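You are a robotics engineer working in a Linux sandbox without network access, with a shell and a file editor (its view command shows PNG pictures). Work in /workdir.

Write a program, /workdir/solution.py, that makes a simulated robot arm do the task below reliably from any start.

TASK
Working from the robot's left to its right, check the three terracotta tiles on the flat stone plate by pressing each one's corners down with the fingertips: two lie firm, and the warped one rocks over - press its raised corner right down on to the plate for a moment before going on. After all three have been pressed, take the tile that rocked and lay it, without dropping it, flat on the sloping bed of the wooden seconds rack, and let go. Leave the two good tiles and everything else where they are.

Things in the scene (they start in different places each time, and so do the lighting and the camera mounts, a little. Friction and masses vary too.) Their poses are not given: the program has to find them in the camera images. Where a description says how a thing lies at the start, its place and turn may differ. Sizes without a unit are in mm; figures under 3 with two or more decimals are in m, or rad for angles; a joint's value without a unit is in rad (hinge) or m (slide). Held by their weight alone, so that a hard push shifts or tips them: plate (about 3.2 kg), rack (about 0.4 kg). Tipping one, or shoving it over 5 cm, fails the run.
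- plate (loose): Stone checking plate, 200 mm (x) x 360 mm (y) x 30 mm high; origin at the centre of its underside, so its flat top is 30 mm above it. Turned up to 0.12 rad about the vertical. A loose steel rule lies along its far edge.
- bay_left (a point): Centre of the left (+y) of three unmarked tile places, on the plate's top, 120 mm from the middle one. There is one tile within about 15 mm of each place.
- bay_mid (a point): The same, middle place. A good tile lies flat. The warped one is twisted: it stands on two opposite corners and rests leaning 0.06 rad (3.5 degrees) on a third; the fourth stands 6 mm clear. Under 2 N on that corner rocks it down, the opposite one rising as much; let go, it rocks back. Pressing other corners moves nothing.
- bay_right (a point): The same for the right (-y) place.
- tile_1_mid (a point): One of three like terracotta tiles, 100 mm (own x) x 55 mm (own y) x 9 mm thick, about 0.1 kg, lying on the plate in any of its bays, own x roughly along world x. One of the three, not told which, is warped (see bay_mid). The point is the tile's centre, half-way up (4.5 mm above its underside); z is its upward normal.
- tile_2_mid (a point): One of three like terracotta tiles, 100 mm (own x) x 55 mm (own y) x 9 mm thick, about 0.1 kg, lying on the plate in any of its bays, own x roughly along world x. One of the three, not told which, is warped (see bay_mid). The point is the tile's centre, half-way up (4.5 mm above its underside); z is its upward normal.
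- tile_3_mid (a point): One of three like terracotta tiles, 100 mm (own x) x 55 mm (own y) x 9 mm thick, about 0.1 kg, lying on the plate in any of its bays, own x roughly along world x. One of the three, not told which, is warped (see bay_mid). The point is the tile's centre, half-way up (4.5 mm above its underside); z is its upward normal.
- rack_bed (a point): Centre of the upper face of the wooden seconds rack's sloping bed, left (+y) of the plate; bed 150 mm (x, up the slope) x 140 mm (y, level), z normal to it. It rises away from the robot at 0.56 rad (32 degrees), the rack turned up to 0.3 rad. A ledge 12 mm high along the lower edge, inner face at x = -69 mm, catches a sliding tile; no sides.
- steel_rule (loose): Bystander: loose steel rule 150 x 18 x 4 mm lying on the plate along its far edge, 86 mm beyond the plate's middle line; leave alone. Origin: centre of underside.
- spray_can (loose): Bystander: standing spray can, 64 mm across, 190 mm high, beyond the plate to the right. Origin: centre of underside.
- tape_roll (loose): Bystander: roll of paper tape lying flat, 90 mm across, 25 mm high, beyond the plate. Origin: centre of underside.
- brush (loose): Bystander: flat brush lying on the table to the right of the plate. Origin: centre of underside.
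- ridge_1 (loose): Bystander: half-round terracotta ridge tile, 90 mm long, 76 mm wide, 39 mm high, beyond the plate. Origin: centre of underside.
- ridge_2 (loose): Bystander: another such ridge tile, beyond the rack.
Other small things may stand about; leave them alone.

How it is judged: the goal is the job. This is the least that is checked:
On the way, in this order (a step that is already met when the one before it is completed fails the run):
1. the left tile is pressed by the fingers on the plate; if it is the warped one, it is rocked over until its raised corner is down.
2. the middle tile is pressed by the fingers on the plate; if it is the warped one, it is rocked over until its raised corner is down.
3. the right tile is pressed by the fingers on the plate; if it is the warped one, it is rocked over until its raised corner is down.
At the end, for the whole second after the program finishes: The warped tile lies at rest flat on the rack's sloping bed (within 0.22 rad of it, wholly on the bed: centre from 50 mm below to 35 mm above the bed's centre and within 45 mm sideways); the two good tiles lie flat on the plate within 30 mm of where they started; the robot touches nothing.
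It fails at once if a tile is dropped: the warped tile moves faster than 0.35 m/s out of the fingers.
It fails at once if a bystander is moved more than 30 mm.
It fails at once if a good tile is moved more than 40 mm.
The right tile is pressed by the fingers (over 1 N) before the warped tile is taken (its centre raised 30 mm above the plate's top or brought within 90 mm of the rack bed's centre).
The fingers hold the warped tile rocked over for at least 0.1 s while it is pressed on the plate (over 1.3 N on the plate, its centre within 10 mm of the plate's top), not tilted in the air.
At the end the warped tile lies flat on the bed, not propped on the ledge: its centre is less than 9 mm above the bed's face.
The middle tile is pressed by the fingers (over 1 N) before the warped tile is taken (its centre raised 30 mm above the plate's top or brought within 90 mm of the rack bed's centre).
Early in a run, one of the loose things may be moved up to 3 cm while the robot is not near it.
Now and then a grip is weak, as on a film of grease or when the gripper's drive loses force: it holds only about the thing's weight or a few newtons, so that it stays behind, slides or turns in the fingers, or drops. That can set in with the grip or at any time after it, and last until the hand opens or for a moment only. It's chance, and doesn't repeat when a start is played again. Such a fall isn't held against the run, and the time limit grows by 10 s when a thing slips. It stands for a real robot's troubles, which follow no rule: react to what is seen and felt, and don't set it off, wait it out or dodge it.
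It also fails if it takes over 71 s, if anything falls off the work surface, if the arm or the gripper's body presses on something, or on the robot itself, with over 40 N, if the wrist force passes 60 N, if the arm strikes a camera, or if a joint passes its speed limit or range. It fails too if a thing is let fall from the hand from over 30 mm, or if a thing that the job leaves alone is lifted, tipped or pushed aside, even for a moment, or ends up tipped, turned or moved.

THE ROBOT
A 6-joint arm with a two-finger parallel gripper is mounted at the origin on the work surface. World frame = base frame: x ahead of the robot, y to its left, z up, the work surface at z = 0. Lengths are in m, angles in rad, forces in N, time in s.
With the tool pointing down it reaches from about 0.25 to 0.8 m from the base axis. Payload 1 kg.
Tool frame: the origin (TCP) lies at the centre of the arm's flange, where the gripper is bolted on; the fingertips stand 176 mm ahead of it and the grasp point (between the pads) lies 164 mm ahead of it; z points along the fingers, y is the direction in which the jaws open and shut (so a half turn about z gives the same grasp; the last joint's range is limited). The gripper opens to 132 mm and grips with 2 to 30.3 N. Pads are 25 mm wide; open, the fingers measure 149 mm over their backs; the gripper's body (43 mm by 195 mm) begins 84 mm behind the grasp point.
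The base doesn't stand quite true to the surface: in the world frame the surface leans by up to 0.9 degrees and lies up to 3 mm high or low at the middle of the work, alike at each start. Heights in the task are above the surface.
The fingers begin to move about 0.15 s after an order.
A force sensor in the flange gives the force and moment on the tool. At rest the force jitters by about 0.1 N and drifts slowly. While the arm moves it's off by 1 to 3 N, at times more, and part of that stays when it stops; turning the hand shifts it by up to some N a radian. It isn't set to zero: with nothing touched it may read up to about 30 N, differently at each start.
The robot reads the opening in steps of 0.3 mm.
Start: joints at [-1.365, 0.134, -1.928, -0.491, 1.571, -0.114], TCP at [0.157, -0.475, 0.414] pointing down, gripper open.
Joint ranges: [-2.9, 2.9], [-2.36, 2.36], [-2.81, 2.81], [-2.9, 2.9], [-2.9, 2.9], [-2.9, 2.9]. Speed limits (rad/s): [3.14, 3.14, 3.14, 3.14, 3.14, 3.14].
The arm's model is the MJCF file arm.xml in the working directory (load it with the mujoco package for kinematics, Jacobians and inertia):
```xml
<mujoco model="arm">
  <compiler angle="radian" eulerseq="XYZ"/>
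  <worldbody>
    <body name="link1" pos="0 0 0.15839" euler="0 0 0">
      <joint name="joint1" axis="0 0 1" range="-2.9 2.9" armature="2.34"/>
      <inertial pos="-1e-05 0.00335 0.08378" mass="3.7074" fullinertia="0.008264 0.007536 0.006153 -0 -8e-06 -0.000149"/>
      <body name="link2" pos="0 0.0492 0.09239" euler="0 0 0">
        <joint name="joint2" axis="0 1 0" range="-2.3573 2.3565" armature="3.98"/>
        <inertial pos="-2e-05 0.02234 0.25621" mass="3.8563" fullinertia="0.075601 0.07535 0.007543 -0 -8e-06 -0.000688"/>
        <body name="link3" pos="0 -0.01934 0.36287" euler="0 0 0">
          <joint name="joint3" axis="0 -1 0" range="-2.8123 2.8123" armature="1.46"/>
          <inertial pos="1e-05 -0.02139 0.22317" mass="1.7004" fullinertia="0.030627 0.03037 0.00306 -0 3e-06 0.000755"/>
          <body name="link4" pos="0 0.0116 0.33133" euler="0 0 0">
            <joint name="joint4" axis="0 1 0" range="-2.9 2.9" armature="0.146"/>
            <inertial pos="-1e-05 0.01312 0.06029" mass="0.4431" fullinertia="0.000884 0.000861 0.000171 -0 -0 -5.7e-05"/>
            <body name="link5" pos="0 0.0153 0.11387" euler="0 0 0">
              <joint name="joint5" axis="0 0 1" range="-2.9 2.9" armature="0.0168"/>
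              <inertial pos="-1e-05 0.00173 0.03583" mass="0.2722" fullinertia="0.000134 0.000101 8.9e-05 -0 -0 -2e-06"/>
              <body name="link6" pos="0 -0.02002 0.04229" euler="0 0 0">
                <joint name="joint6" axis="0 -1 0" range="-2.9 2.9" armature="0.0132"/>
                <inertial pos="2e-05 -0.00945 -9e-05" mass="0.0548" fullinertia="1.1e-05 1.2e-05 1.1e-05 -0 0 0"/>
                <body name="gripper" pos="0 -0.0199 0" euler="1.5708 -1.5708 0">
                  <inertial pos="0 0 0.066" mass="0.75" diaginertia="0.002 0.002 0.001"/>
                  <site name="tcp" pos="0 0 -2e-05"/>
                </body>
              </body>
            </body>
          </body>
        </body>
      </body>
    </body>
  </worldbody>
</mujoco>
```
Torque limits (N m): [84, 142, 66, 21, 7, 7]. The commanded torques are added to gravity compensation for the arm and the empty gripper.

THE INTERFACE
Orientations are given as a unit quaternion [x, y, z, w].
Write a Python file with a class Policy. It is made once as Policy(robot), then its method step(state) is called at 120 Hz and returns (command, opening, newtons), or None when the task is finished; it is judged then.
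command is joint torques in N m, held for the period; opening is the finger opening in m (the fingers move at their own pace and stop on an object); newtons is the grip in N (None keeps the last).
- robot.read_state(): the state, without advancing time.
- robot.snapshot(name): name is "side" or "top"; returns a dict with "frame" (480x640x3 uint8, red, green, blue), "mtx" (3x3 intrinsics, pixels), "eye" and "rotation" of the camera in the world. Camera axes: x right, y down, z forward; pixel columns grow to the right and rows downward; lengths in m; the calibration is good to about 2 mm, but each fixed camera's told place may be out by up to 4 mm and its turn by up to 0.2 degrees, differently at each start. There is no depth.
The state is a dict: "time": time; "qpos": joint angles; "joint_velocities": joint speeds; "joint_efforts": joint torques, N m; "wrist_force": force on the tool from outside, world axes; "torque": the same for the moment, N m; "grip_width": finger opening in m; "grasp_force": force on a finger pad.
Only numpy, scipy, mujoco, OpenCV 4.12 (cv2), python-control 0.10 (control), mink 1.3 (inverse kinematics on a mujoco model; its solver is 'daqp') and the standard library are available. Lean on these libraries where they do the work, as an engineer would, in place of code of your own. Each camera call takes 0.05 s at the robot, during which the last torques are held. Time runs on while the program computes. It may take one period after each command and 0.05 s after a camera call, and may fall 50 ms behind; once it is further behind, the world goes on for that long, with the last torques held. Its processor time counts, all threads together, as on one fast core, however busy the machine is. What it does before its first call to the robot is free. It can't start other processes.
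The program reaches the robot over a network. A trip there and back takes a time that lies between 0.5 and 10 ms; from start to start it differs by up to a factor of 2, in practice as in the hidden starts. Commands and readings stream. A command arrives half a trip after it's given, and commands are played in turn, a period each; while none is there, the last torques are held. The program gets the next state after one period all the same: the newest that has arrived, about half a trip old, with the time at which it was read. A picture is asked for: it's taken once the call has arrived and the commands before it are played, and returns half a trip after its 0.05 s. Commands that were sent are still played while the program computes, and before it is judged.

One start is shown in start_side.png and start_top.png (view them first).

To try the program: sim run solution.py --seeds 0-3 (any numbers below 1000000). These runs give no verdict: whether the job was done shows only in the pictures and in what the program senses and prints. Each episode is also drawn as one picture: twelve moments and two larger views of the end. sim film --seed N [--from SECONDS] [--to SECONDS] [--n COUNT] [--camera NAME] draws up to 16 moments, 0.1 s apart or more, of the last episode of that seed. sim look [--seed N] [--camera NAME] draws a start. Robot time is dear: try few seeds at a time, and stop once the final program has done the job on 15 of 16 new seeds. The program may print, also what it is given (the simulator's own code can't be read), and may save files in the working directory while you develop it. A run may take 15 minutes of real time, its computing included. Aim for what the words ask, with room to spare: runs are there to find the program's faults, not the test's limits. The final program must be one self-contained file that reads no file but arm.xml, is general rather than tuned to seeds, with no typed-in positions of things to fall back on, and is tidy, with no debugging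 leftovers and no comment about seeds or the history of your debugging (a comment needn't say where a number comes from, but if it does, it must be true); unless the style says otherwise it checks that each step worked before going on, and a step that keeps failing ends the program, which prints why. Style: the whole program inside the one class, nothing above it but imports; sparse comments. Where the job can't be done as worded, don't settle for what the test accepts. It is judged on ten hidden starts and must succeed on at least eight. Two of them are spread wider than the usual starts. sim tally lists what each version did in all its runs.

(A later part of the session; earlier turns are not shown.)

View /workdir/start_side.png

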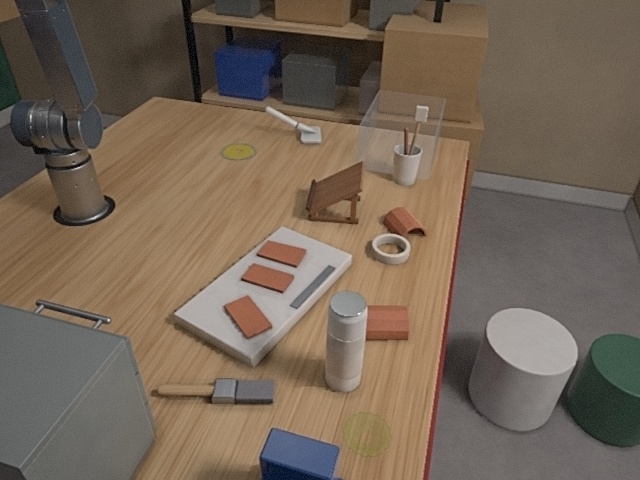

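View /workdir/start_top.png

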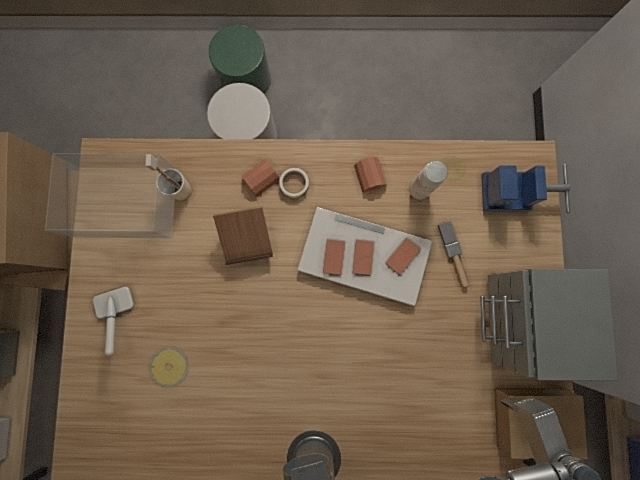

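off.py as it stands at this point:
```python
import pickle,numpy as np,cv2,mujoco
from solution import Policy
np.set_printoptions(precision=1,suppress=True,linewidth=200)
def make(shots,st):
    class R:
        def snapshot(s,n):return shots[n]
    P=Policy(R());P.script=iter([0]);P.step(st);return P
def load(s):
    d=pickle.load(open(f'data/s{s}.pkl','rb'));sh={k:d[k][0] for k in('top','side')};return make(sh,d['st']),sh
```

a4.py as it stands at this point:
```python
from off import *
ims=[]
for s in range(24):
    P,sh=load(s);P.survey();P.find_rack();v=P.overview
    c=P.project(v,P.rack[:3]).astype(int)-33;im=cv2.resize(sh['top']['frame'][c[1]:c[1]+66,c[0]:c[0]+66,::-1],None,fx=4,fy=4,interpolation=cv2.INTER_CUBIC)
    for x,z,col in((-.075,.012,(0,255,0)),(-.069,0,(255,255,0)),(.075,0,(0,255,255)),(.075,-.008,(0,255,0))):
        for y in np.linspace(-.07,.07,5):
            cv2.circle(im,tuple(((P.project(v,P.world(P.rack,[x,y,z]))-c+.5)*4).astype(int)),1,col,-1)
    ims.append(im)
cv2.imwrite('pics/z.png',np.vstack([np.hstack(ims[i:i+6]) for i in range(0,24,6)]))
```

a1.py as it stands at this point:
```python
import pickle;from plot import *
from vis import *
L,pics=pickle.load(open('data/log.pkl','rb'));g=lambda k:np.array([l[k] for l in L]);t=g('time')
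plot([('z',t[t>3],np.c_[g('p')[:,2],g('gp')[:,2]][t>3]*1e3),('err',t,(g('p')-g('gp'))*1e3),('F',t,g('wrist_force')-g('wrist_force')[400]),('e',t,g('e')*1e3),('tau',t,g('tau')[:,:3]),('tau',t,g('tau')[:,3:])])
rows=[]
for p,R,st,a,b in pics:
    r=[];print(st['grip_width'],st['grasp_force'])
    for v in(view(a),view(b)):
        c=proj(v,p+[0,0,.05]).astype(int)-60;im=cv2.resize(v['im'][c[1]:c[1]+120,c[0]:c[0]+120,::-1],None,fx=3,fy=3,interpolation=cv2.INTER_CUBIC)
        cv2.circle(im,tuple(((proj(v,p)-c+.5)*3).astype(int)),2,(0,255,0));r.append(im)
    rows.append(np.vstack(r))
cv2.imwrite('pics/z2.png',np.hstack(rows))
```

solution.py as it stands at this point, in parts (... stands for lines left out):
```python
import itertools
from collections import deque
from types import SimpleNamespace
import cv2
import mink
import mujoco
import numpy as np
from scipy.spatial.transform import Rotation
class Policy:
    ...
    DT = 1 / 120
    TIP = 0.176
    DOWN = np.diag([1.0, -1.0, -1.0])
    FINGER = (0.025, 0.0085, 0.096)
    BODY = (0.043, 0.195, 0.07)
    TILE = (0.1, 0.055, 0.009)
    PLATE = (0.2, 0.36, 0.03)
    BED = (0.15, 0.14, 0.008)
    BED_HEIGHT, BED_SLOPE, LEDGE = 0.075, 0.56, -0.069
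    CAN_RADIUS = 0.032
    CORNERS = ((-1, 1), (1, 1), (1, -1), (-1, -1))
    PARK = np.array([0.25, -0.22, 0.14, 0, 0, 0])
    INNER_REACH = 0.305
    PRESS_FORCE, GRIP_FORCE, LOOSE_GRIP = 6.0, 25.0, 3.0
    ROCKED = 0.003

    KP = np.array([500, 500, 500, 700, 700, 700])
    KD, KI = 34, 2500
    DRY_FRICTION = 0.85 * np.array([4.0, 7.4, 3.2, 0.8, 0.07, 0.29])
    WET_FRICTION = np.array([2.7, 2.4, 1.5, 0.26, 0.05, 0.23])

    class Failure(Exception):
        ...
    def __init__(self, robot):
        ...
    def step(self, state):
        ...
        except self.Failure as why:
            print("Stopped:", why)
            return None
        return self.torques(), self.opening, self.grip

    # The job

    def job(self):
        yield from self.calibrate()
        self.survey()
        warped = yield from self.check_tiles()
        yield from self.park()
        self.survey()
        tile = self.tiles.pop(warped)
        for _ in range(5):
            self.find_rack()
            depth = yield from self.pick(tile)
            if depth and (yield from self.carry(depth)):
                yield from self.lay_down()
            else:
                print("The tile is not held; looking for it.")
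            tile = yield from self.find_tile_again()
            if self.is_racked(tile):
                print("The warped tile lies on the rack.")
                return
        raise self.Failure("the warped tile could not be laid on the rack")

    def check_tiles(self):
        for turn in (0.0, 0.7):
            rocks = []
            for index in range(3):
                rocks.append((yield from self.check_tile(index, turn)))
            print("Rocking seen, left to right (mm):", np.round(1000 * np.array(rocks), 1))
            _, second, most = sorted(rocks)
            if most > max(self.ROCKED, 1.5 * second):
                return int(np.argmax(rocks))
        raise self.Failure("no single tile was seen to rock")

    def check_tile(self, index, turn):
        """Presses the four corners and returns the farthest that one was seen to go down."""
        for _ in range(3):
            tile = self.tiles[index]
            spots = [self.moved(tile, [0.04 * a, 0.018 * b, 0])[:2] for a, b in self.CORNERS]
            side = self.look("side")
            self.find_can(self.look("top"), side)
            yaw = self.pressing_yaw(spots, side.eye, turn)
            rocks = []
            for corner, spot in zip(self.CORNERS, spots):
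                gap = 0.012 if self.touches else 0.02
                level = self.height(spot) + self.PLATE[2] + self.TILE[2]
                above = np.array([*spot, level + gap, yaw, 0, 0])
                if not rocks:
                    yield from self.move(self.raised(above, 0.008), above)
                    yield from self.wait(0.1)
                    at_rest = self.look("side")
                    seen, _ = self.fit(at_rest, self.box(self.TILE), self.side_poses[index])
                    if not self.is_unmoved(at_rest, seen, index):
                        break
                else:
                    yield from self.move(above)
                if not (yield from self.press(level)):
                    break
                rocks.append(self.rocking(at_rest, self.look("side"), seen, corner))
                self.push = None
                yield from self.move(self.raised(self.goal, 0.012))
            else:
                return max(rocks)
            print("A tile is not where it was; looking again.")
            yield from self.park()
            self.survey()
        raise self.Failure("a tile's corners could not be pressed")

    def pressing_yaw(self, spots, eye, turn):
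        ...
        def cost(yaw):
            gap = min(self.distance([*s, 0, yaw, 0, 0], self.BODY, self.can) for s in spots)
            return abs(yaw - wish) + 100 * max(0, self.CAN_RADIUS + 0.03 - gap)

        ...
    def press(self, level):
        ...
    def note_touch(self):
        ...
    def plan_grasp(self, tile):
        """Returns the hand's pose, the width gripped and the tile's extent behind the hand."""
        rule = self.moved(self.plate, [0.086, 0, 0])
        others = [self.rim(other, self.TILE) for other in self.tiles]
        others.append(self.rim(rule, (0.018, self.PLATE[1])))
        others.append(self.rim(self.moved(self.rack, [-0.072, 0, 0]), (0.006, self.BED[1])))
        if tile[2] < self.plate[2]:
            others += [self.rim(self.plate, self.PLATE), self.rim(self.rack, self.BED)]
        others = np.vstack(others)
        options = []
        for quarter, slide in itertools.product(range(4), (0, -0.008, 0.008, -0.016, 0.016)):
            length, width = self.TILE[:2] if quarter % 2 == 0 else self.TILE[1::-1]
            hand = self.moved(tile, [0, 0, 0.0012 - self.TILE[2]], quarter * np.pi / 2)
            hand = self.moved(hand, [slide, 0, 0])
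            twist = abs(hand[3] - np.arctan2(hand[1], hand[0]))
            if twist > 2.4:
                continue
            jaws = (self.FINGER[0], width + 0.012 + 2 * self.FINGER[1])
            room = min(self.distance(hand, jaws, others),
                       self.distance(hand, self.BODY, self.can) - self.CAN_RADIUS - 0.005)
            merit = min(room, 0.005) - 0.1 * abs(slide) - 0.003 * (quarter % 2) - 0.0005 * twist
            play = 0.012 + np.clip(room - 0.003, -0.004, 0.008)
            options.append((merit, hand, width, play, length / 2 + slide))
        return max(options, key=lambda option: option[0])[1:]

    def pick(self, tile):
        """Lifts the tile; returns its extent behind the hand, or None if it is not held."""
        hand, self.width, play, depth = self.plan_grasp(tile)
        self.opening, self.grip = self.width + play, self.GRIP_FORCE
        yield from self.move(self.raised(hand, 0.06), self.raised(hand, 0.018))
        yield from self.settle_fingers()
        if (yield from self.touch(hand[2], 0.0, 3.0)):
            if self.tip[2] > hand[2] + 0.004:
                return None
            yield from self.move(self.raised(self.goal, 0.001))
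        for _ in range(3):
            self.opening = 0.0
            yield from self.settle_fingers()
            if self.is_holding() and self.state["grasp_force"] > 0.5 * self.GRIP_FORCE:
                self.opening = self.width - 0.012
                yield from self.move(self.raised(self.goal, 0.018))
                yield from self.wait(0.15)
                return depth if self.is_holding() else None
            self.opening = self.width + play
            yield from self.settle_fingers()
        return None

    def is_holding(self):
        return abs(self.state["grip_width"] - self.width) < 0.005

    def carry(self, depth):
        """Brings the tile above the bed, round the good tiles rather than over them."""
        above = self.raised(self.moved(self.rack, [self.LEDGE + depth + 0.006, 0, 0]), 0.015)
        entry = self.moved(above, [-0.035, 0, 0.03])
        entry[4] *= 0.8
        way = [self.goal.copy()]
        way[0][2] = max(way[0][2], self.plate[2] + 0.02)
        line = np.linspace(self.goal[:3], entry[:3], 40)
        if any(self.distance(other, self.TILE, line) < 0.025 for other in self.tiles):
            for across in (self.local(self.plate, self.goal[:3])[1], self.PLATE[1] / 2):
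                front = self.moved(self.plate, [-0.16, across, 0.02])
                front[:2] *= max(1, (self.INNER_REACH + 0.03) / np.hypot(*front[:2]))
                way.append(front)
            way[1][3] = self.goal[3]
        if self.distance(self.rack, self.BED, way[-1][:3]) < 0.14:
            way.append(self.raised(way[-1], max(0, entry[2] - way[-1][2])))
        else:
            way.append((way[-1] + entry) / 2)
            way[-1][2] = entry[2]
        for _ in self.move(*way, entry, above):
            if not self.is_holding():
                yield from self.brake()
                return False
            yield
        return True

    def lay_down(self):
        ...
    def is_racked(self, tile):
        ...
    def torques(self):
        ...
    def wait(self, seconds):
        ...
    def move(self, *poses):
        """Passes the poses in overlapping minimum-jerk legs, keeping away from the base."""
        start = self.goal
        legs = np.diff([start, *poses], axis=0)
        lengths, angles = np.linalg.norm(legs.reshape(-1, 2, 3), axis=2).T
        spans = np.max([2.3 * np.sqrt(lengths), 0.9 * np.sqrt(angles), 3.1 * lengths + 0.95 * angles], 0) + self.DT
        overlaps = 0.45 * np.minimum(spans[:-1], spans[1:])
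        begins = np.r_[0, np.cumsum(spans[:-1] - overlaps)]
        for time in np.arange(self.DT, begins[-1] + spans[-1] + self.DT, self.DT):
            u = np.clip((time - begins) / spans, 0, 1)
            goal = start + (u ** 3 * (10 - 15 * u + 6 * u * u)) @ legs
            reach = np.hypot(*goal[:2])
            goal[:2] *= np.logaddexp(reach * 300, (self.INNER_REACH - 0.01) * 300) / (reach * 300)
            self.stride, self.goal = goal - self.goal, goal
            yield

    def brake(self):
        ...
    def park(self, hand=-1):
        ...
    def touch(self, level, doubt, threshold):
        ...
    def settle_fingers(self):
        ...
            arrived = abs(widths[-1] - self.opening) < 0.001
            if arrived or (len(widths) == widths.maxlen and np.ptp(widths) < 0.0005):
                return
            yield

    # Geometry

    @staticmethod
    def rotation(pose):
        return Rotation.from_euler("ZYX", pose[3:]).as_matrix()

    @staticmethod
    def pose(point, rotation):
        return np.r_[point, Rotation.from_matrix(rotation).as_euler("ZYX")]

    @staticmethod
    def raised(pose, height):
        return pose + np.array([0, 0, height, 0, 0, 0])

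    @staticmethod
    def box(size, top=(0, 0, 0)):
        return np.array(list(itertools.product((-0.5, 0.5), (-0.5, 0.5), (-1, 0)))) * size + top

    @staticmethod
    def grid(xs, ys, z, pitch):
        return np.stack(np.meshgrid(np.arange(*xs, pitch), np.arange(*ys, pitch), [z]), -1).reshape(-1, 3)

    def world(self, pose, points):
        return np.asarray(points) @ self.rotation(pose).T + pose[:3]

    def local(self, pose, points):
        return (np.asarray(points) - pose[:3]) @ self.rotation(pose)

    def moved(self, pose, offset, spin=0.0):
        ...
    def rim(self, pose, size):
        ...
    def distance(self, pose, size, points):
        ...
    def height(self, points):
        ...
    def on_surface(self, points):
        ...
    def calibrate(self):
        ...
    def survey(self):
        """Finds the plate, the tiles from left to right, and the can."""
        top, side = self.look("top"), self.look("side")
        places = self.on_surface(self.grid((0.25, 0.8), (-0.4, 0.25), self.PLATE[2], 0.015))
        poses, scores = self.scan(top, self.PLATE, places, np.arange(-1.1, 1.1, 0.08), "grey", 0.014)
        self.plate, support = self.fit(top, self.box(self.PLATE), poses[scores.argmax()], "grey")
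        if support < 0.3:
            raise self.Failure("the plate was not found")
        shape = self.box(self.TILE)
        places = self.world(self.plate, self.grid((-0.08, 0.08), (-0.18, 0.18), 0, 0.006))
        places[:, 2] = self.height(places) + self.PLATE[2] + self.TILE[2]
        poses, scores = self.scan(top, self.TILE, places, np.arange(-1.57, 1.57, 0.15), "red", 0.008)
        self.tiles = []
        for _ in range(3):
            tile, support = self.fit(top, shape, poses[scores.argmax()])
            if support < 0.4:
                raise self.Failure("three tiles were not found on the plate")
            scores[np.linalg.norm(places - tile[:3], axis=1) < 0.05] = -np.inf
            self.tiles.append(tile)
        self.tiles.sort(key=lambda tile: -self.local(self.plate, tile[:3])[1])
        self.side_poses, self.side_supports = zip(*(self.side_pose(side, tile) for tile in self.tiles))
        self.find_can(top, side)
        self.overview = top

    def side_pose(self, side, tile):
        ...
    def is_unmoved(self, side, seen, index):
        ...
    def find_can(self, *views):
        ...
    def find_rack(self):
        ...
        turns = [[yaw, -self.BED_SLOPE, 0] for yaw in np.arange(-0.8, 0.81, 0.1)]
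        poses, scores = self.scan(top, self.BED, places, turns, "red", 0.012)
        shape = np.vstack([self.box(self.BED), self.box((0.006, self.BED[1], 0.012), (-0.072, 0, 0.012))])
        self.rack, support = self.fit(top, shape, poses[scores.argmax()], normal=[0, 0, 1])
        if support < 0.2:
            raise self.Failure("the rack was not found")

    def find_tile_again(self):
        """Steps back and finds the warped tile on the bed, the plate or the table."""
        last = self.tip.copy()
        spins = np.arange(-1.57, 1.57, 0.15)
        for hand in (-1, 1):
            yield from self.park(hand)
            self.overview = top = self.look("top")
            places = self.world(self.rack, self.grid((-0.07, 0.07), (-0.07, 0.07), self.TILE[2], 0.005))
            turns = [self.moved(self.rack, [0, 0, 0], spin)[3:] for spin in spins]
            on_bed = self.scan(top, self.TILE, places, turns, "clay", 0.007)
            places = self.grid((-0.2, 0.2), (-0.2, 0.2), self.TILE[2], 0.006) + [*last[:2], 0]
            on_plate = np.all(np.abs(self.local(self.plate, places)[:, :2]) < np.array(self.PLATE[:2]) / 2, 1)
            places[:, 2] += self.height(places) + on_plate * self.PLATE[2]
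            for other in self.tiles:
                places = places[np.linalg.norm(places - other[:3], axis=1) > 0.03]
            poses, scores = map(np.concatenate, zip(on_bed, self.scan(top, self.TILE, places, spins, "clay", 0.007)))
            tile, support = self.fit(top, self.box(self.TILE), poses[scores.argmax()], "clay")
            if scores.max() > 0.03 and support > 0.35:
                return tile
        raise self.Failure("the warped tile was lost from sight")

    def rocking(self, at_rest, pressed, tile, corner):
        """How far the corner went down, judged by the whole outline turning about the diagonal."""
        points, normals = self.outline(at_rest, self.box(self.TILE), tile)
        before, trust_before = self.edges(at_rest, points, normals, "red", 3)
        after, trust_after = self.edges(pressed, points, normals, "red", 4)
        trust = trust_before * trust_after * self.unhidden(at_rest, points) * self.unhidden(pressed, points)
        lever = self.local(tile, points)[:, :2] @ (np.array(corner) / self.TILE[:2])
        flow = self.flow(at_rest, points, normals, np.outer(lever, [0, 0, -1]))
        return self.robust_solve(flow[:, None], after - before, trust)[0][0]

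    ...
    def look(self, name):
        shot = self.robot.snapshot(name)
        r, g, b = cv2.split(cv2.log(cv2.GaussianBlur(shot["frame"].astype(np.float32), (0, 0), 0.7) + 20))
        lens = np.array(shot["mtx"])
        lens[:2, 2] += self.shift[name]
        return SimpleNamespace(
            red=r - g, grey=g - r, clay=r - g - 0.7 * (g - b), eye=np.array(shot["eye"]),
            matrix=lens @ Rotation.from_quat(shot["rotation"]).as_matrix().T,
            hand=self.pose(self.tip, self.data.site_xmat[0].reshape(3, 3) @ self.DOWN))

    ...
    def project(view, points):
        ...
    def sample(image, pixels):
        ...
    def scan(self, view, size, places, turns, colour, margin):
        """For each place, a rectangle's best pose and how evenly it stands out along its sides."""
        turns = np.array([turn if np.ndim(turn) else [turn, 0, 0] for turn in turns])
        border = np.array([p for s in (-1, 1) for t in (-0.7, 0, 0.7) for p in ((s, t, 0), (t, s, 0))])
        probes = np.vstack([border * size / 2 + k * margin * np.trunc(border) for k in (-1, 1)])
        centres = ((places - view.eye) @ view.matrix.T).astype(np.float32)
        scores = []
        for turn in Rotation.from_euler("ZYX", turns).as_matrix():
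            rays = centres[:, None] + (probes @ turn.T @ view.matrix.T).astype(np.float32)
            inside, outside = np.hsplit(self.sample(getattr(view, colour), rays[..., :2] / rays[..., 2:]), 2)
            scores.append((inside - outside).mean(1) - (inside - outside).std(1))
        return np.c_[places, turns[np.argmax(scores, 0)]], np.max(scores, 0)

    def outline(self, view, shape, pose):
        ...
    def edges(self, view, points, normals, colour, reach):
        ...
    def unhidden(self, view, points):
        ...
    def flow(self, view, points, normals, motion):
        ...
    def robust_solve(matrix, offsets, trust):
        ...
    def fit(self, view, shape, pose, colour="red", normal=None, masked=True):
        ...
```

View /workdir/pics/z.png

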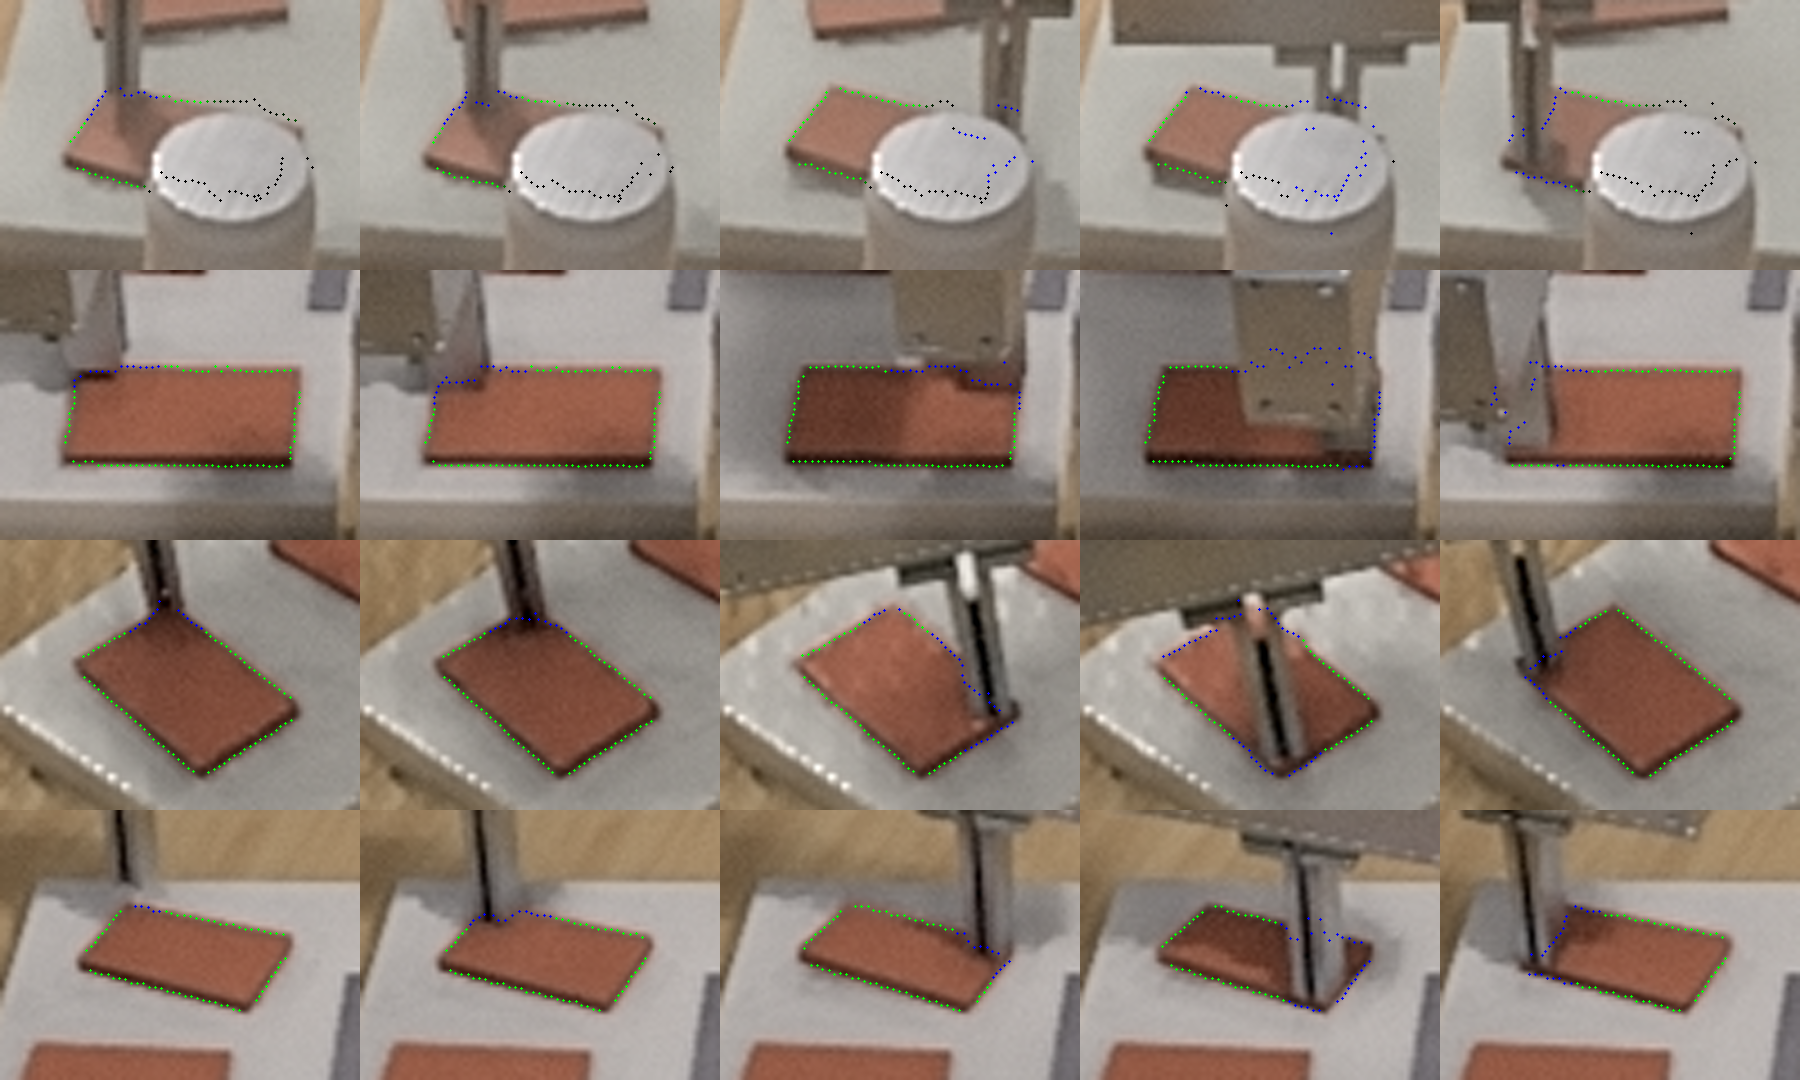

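```bash
cd /workdir; cat > a6.py <<'E'
from off import *
import sys
for s in sys.argv[1:]:
    L,pics,ev,sh=pickle.load(open(f'data/run_{s}.pkl','rb'));S=[p for p in pics if p[1]=='side'];RR=[e for e in ev if e[0]=='rocking']
    Z=np.array([e[5] for e in RR]);A=np.c_[Z[:,:2],np.ones(12)];good=np.arange(12)//4!=np.argmax([e[4] for e in RR])//4
    print(s,'height resid',(Z[:,2]-A@np.linalg.lstsq(A[good],Z[good,2])[0])*1e3)
    for name in('red','clay','lin','linclay'):
        def lk(p):
            P=make({'side':p[2]},p[3]);v=P.look('side');f=cv2.GaussianBlur(p[2]['frame'].astype('f4'),(0,0),.7)/150
            v.red={'red':v.red,'clay':v.clay,'lin':f[...,0]-f[...,1],'linclay':f@np.float32([1,-1.5,.5])}[name];return P,v
        out=[]
        for ti in range(3):
            R=RR[4*ti:4*ti+4];i0=max(i for i,p in enumerate(S) if p[0]<=R[0][1]);P,rest=lk(S[i0-1])
            out+=[P.rocking(rest,lk(S[i0+k])[1],*R[k][3]) for k in range(4)]
        print('  ',name.ljust(8),np.array(out)*1e3)
E
python a6.py 3 10 23 18
```

```text
3 height resid [-0.  -0.   0.   0.   0.  -0.4 -0.1 -0.3  0.  -0.   0.   0. ]
   red      [-0.  -0.3 -0.1 -0.2  0.1  5.3 -0.6  0.3 -0.1  0.2  0.4 -0.4]
   clay     [ 0.  -0.3 -0.2 -0.2 -0.1  5.2 -0.1  0.5 -0.2  0.2  0.4 -0.5]
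   lin      [-0.1 -0.6 -0.3 -0.1 -0.1  6.9 -1.6  0.2 -0.2  0.4  0.8 -0.2]
   linclay  [-0.  -0.6 -0.1 -0.1 -0.1  6.7 -3.   0.  -0.1  0.6  0.7 -0.3]
10 height resid [ 0.  -0.   0.   0.  -0.  -0.   0.  -0.   0.  -0.5 -0.1 -0.3]
   red      [ 0.   0.   0.1 -0.   0.1 -0.   0.1 -0.   0.7  5.  -5.  -3. ]
   clay     [-0.   0.1 -0.  -0.2 -0.   0.2 -0.1  0.   0.5  4.3 -4.8 -2.9]
   lin      [ 0.1  0.3 -0.2 -0.2 -0.2  0.3  0.2  0.1  0.5  5.7 -3.6 -1. ]
   linclay  [ 0.3  0.2 -0.  -0.1 -0.1  0.1  0.1  0.1  0.5  5.3 -3.5 -1.6]
23 height resid [ 0.  -0.5 -0.1 -0.2 -0.  -0.   0.  -0.   0.  -0.   0.  -0. ]
   red      [ 0.1  4.2 -1.9 -0.3 -0.1 -0.2 -0.1 -0.1  0.   1.1 -0.  -0. ]
   clay     [ 0.1  4.1 -2.6 -0.2 -0.  -0.3 -0.1 -0.1 -0.   0.2  0.  -0.1]
   lin      [-0.2  4.2 -0.  -0.2 -0.2 -0.1  0.2  0.  -0.   1.1  0.7  0.2]
   linclay  [-0.1  4.5  0.  -0.1 -0.1 -0.1  0.1 -0.  -0.1  0.5  0.6  0.2]
18 height resid [ 0.  -0.4 -0.  -0.3 -0.  -0.   0.   0.  -0.  -0.   0.  -0. ]
   red      [ 0.1  5.4 -1.1  0.  -0.   0.2 -0.2 -0.4 -0.3 -0.3  1.2 -0.7]
   clay     [ 0.1  5.2 -1.1  0.  -0.1  0.2  0.1 -0.5 -0.3 -0.2  1.2 -0.7]
   lin      [-0.1  5.  -0.5 -0.1 -0.1  0.3  1.  -0.8 -0.1 -0.4  3.1 -0.8]
   linclay  [ 0.1  5.1 -0.5 -0.2 -0.1  0.4  0.9 -0.4 -0.2 -0.3  3.2 -1. ]
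```

```bash
cd /workdir; cat > ed.py <<'E'
import re
class Ed:
    def __init__(s): s.t=open('solution.py').read()
    def rep(s,a,b): assert s.t.count(a)==1,(s.t.count(a),a); s.t=s.t.replace(a,b)
    def fn(s,name,new):
        m=re.search(r'    def %s\(.*?\n(?=\n    (def |@|# ))'%name,s.t,re.S); s.t=s.t[:m.start()]+new.strip('\n')+'\n'+s.t[m.end():]
    def save(s): open('solution.py','w').write(s.t)
E
cat > e1.py <<'E'
from ed import Ed
e=Ed()
e.fn('job','''
    def job(self):
        yield from self.calibrate()
        self.survey()
        warped = yield from self.check_tiles()
        yield from self.park()
        top = self.survey()
        self.find_rack(top)
        tile = self.tiles.pop(warped)
        backdrop = self.without(top, tile)
        for _ in range(5):
            depth = yield from self.pick(tile)
            if depth and (yield from self.carry(depth)):
                yield from self.lay_down()
            else:
                print("The tile is not held; looking for it.")
            tile = yield from self.find_tile_again(backdrop)
            if self.is_racked(tile):
                print("The warped tile lies on the rack.")
                return
        raise self.Failure("the warped tile could not be laid on the rack")
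''')
e.rep("if most > max(self.ROCKED, 1.5 * second):","if most > max(0.8 * self.UNDECIDED, second + 0.001):")
e.rep("ROCKED = 0.003","UNDECIDED = 0.0025")
e.rep('''self.find_can(self.look("top"), side)''','''nearby = self.can + self.grid((-0.042, 0.043), (-0.042, 0.043), 0, 0.006)
            self.find_can(nearby, self.look("top"), side)''')
e.rep('''            else:
                return max(rocks)
            print("A tile is not where it was; looking again.")''','''            else:
                # A corner pressed right down lies level with the others.
                felt = np.array(self.touches[-4:])
                if np.ptp(felt[:, 2] - self.height(felt)) < 0.0015:
                    return max(rocks)
            print("A tile is not lying as expected; looking again.")''')
e.rep('''gap = min(self.distance([*s, 0, yaw, 0, 0], self.BODY, self.can) for s in spots)''','''stops = np.array([self.goal] + [[*spot, 0, yaw, 0, 0] for spot in spots])
            way = np.linspace(stops[:-1], stops[1:], 4)[1:].reshape(-1, 6)
            gap = min(self.distance(pose, self.BODY, self.can) for pose in way)''')
e.rep('''            options.append((merit, hand, width, play, length / 2 + slide))
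''','''            if room > -0.005:
                options.append((merit, hand, width, play, length / 2 + slide))
        if not options:
            raise self.Failure("there is no room for the hand round the warped tile")
''')
e.rep("self.raised(hand, 0.06)","self.raised(hand, 0.08)")
e.fn('carry','''
    def carry(self, depth):
        """Brings the tile above the bed, round the good tiles and in past the rack's low end."""
        above = self.raised(self.moved(self.rack, [self.LEDGE + depth + 0.007, 0, 0]), 0.015)
        entry = self.moved(above, [-0.035, 0, 0.03])
        gate = np.r_[entry[:4], 0, 0]
        way = [self.raised(self.goal, max(0, entry[2] - self.goal[2]))]
        line = np.linspace(self.goal[:3], entry[:3], 40)
        if any(self.distance(other, self.TILE, line) < 0.025 for other in self.tiles):
            for across, yaw in ((self.local(self.plate, self.goal[:3])[1], self.goal[3]), (0.15, entry[3])):
                x, y, _ = self.local(gate, self.world(self.plate, [-0.16, across, 0]))
                way.append(np.r_[self.world(gate, [x, min(y, -0.14), 0]), yaw, 0, 0])
        x, y, _ = self.local(gate, way[-1][:3])
        if x > 0 and abs(y) > self.BED[1] / 2:
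            way.append(self.moved(gate, [0, np.sign(y) * 0.14, 0]))
        for _ in self.move(*way, entry, above):
            if not self.is_holding():
                yield from self.brake()
                return False
            yield
        return True
''')
e.rep('''        start = self.goal
''','''        start, calm = self.goal, np.median(self.forces, 0)
''')
e.rep('''            u = np.clip((time''','''            if np.linalg.norm(self.forces[-1] - calm) > 22:
                raise self.Failure("the hand ran into something")
            u = np.clip((time''')
e.rep('''        self.find_can(top, side)
        self.overview = top
''','''        self.find_can(self.on_surface(self.grid((0.4, 0.9), (-0.5, 0.05), 0, 0.006)), top, side)
        return top
''')
e.rep('''and the can."""''','''and the can; returns the top view."""''')
e.fn('find_can','''
    def find_can(self, places, *views):
        beyond = np.abs(self.local(self.plate, places)[:, :2]) - np.array(self.PLATE[:2]) / 2
        places = places[beyond.max(1) > 0.015]
        axis = places[:, None] + np.outer(np.linspace(0.01, 0.19, 6), [0, 0, 1])
        scores = []
        for view in views:
            across = np.cross(places - view.eye, [0, 0, 1])[:, None]
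            across *= self.CAN_RADIUS / np.linalg.norm(across, axis=2, keepdims=True)
            grey = np.array([self.sample(view.grey, self.project(view, axis + k * across))
                             for k in (-1.25, -0.75, 0, 0.75, 1.25)])
            scores.append((grey[1:4].min(0) - grey[::4].mean(0)).mean(1))
        self.can = places[np.argmax(np.min(scores, 0) + np.mean(scores, 0))]
''')
e.fn('find_rack','''
    def find_rack(self, top):
        places = self.on_surface(self.grid((0.25, 0.82), (0.0, 0.6), self.BED_HEIGHT, 0.01))
        poses, scores = self.scan(top, self.BED, places, np.arange(-0.8, 0.81, 0.1), "clay", 0.012, -self.BED_SLOPE)
        shape = np.vstack([self.box(self.BED), self.box((0.006, self.BED[1], 0.012), (-0.072, 0, 0.012))])
        rack, support = self.fit(top, shape, poses[scores.argmax()], "clay", normal=[0, 0, 1])
        if support < 0.15:
            raise self.Failure("the rack was not found")
        # The foot of the dark ledge is the sharpest line, and the one that matters.
        foot = self.world(rack, np.linspace([self.LEDGE, -0.06, 0], [self.LEDGE, 0.06, 0], 30))
        du, dv = self.project(top, foot[-1]) - self.project(top, foot[0])
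        normals = np.tile([dv, -du] / np.hypot(du, dv), (len(foot), 1))
        ahead = np.array([np.cos(rack[3]), np.sin(rack[3]), 0])
        motions = (ahead, np.cross([0, 0, 1], foot - rack[:3]))
        matrix = np.column_stack([self.flow(top, foot, normals, motion) for motion in motions])
        (slide, spin), _ = self.robust_solve(matrix, *self.edges(top, foot, normals, "bright", 2))
        self.rack = rack + np.r_[np.clip(slide, -0.004, 0.004) * ahead, np.clip(spin, -0.04, 0.04), 0, 0]
''')
e.fn('find_tile_again','''
    def without(self, top, tile):
        """The top view's clay colour as it would be with this tile gone from the plate."""
        bare = np.median(self.sample(top.clay, self.project(top, self.rim(self.plate, (0.17, 0.33)))[None]))
        patch = cv2.convexHull(self.project(top, self.rim(tile, np.add(self.TILE, 0.018))).round().astype(np.int32))
        return cv2.fillConvexPoly(top.clay.copy(), patch, float(bare))

    def find_tile_again(self, backdrop):
        """Steps back and finds the warped tile as the new patch of clay colour."""
        for hand in (-1, 1):
            yield from self.park(hand)
            tile = self.new_tile(self.look("top"), backdrop)
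            if tile is not None:
                return tile
        raise self.Failure("the warped tile was lost from sight")

    def new_tile(self, top, backdrop):
        top.new = top.clay - backdrop
        _, strength, _, pixel = cv2.minMaxLoc(cv2.blur(cv2.erode(top.new, np.ones((7, 7))), (7, 7)))
        ray = np.linalg.solve(top.matrix, [*pixel, 1])
        table = np.r_[self.plate[:2], self.height(self.plate), 0, -self.surface[0], self.surface[1]]
        # It rests on the first surface that lies under its centre.
        for surface, size in ((self.rack, self.BED), (self.plate, self.PLATE), (table, (2, 2))):
            normal = self.rotation(surface)[:, 2]
            hit = top.eye + ray * ((surface[:3] - top.eye) @ normal + self.TILE[2]) / (ray @ normal)
            places = self.world(np.r_[hit, surface[3:]], self.grid((-0.05, 0.05), (-0.05, 0.05), 0, 0.004))
            turns = [self.moved(surface, [0, 0, 0], spin)[3:] for spin in np.arange(-1.57, 1.57, 0.12)]
            poses, scores = self.scan(top, self.TILE, places, turns, "new", 0.007)
            tile, support = self.fit(top, self.box(self.TILE), poses[scores.argmax()], "new")
            if self.distance(surface, size, tile[:3]) < 0:
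                return tile if strength > 0.04 and scores.max() > 0.2 * strength else None
        return None
''')
e.rep('''before, trust_before = self.edges(at_rest, points, normals, "red", 3)''','''before, trust_before = self.edges(at_rest, points, normals, "clay", 3)''')
e.rep('''normals, "red", 4)''','''normals, "clay", 4)''')
e.rep('''        return self.robust_solve(flow[:, None], after - before, trust)[0][0]''','''        (drop,), weights = self.robust_solve(flow[:, None], after - before, trust)
        # A hidden tile reads between firm and warped, so the other two decide.
        evidence = weights @ (flow * 0.006) ** 2
        return (evidence * drop + 0.3 * self.UNDECIDED) / (evidence + 0.3)''')
e.rep('''        turns = np.array([turn if np.ndim(turn) else [turn, 0, 0] for turn in turns])
''','')
e.rep("np.c_[places, turns[np","np.c_[places, np.array(turns)[np")
e.rep("np.arange(-1.1, 1.1, 0.08)","self.turns(1.1, 0.08)")
e.rep("np.arange(-1.57, 1.57, 0.15)","self.turns(1.57, 0.15)")
e.rep('''np.arange(-0.8, 0.81, 0.1), "clay", 0.012, -self.BED_SLOPE)''','''self.turns(0.8, 0.1, -self.BED_SLOPE), "clay", 0.012)''')
e.rep('''    def world(self''','''    @staticmethod
    def turns(most, step, pitch=0.0):
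        return [[yaw, pitch, 0] for yaw in np.arange(-most, most, step)]

    def world(self''')
e.rep('tile, support = self.fit(top, self.box(self.TILE), poses[scores.argmax()], "new")','tile, _ = self.fit(top, self.box(self.TILE), poses[scores.argmax()], "new")')
e.rep("0.7 * (g - b), eye","0.7 * (g - b), bright=g / 4, eye")
e.save()
E
python e1.py; python a4.py; cat > a7.py <<'E'
from off import *
ims=[]
for s in range(24):
    P,sh=load(s);top=P.survey();sup=[];f=P.fit;sc=P.scan;o=[]
    P.fit=lambda*a,**k:(sup.append(f(*a,**k)),sup[-1])[1];P.scan=lambda*a,**k:(o.append(sc(*a,**k)),o[-1])[1];P.find_rack(top);T=list(P.tiles)
    ps,S=o[0];gr=[]
    for i in range(3): P.tiles=T[:i]+T[i+1:];gr.append(np.array(P.plan_grasp(T[i])[1:])*1e3)
    print(s,'rack sup %.2f score %.3f/%.3f'%(sup[0][1],S.max(),S[np.linalg.norm(ps[:,:2]-P.rack[:2],axis=1)>.05].max()),((P.rack-sup[0][0])*1e3)[[0,3]],'gaps',np.array([P.distance(T[i],P.TILE,P.rim(T[i+1],P.TILE)) for i in(0,1)])*1e3,'can',P.can[:2]*1e3,'%.0f'%(P.distance(T[2],P.TILE,P.can)*1e3),*gr)
    im=sh['top']['frame'][...,::-1].copy();cv2.line(im,*[tuple(P.project(top,P.can+[0,0,h]).round().astype(int)) for h in(0,.19)],(0,0,255));ims.append(im[120:270,330:500])
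cv2.imwrite('pics/z2.png',np.vstack([np.hstack(ims[i:i+8]) for i in range(0,24,8)]))
for s in(3,10,23,18):
    L,pics,ev,shf=pickle.load(open(f'data/run_{s}.pkl','rb'));e=[e for e in ev if e[0]=='find_tile_again'][0]
    T=[p for p in pics if p[1]=='top' and p[0]<=e[2]];sh={'top':T[-2][2],'side':[p for p in pics if p[1]=='side'][-1][2]};P=make(sh,T[-2][3]);P.shift=shf;P.surface=e[6]['surface']
    top=P.survey();P.find_rack(top);b=P.without(top,P.tiles[np.argmax([e[4] for e in ev if e[0]=='rocking'])//4]);sh['top']=T[-1][2]
    print(s,P.local(P.rack,P.new_tile(P.look('top'),b)[:3])*1e3, P.local(P.plate,P.new_tile(top,b)[:3])*1e3)
E
python a7.py
```

View /workdir/pics/z.png

View /workdir/pics/z2.png

```text
0 rack sup 0.23 score 0.042/0.004 [ -1.1 -10. ] gaps [80.9 28.1] can [ 802. -332.] 171 [55. 20. 50.] [55. 20. 50.] [55. 20. 50.]
1 rack sup 0.49 score 0.090/0.002 [ -1.6 -16.9] gaps [73.1 36.6] can [ 790. -368.] 114 [55. 20. 50.] [55. 20. 50.] [55. 20. 50.]
2 rack sup 0.26 score 0.061/0.023 [ 2.2 25.6] gaps [37.1 51.9] can [ 760. -302.] 170 [55. 20. 50.] [55. 20. 50.] [55. 20. 50.]
3 rack sup 0.28 score 0.075/0.005 [ 3.9 -3.4] gaps [73.5 42.3] can [ 730. -278.] 274 [55. 20. 50.] [55. 20. 50.] [55. 20. 50.]
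4 rack sup 0.33 score 0.064/0.003 [-1.1 -7.7] gaps [46.1 36.5] can [ 820. -404.] 166 [55. 20. 50.] [55. 20. 50.] [55. 20. 50.]
5 rack sup 0.32 score 0.069/0.003 [  0.9 -12.2] gaps [79.1 34. ] can [ 766. -350.] 123 [55. 20. 50.] [55. 20. 50.] [55. 20. 50.]
Traceback (most recent call last):
  File "/workdir/a4.py", line 4, in <module>
    P,sh=load(s);P.survey();P.find_rack();v=P.overview
                            ~~~~~~~~~~~^^
TypeError: Policy.find_rack() missing 1 required positional argument: 'top'
Traceback (most recent call last):
  File "/workdir/a7.py", line 5, in <module>
    P.fit=lambda*a,**k:(sup.append(f(*a,**k)),sup[-1])[1];P.scan=lambda*a,**k:(o.append(sc(*a,**k)),o[-1])[1];P.find_rack(top);T=list(P.tiles)
                                                                                                              ~~~~~~~~~~~^^^^^
  File "/workdir/solution.py", line 487, in find_rack
    raise self.Failure("the rack was not found")
solution.Policy.Failure: the rack was not found
```

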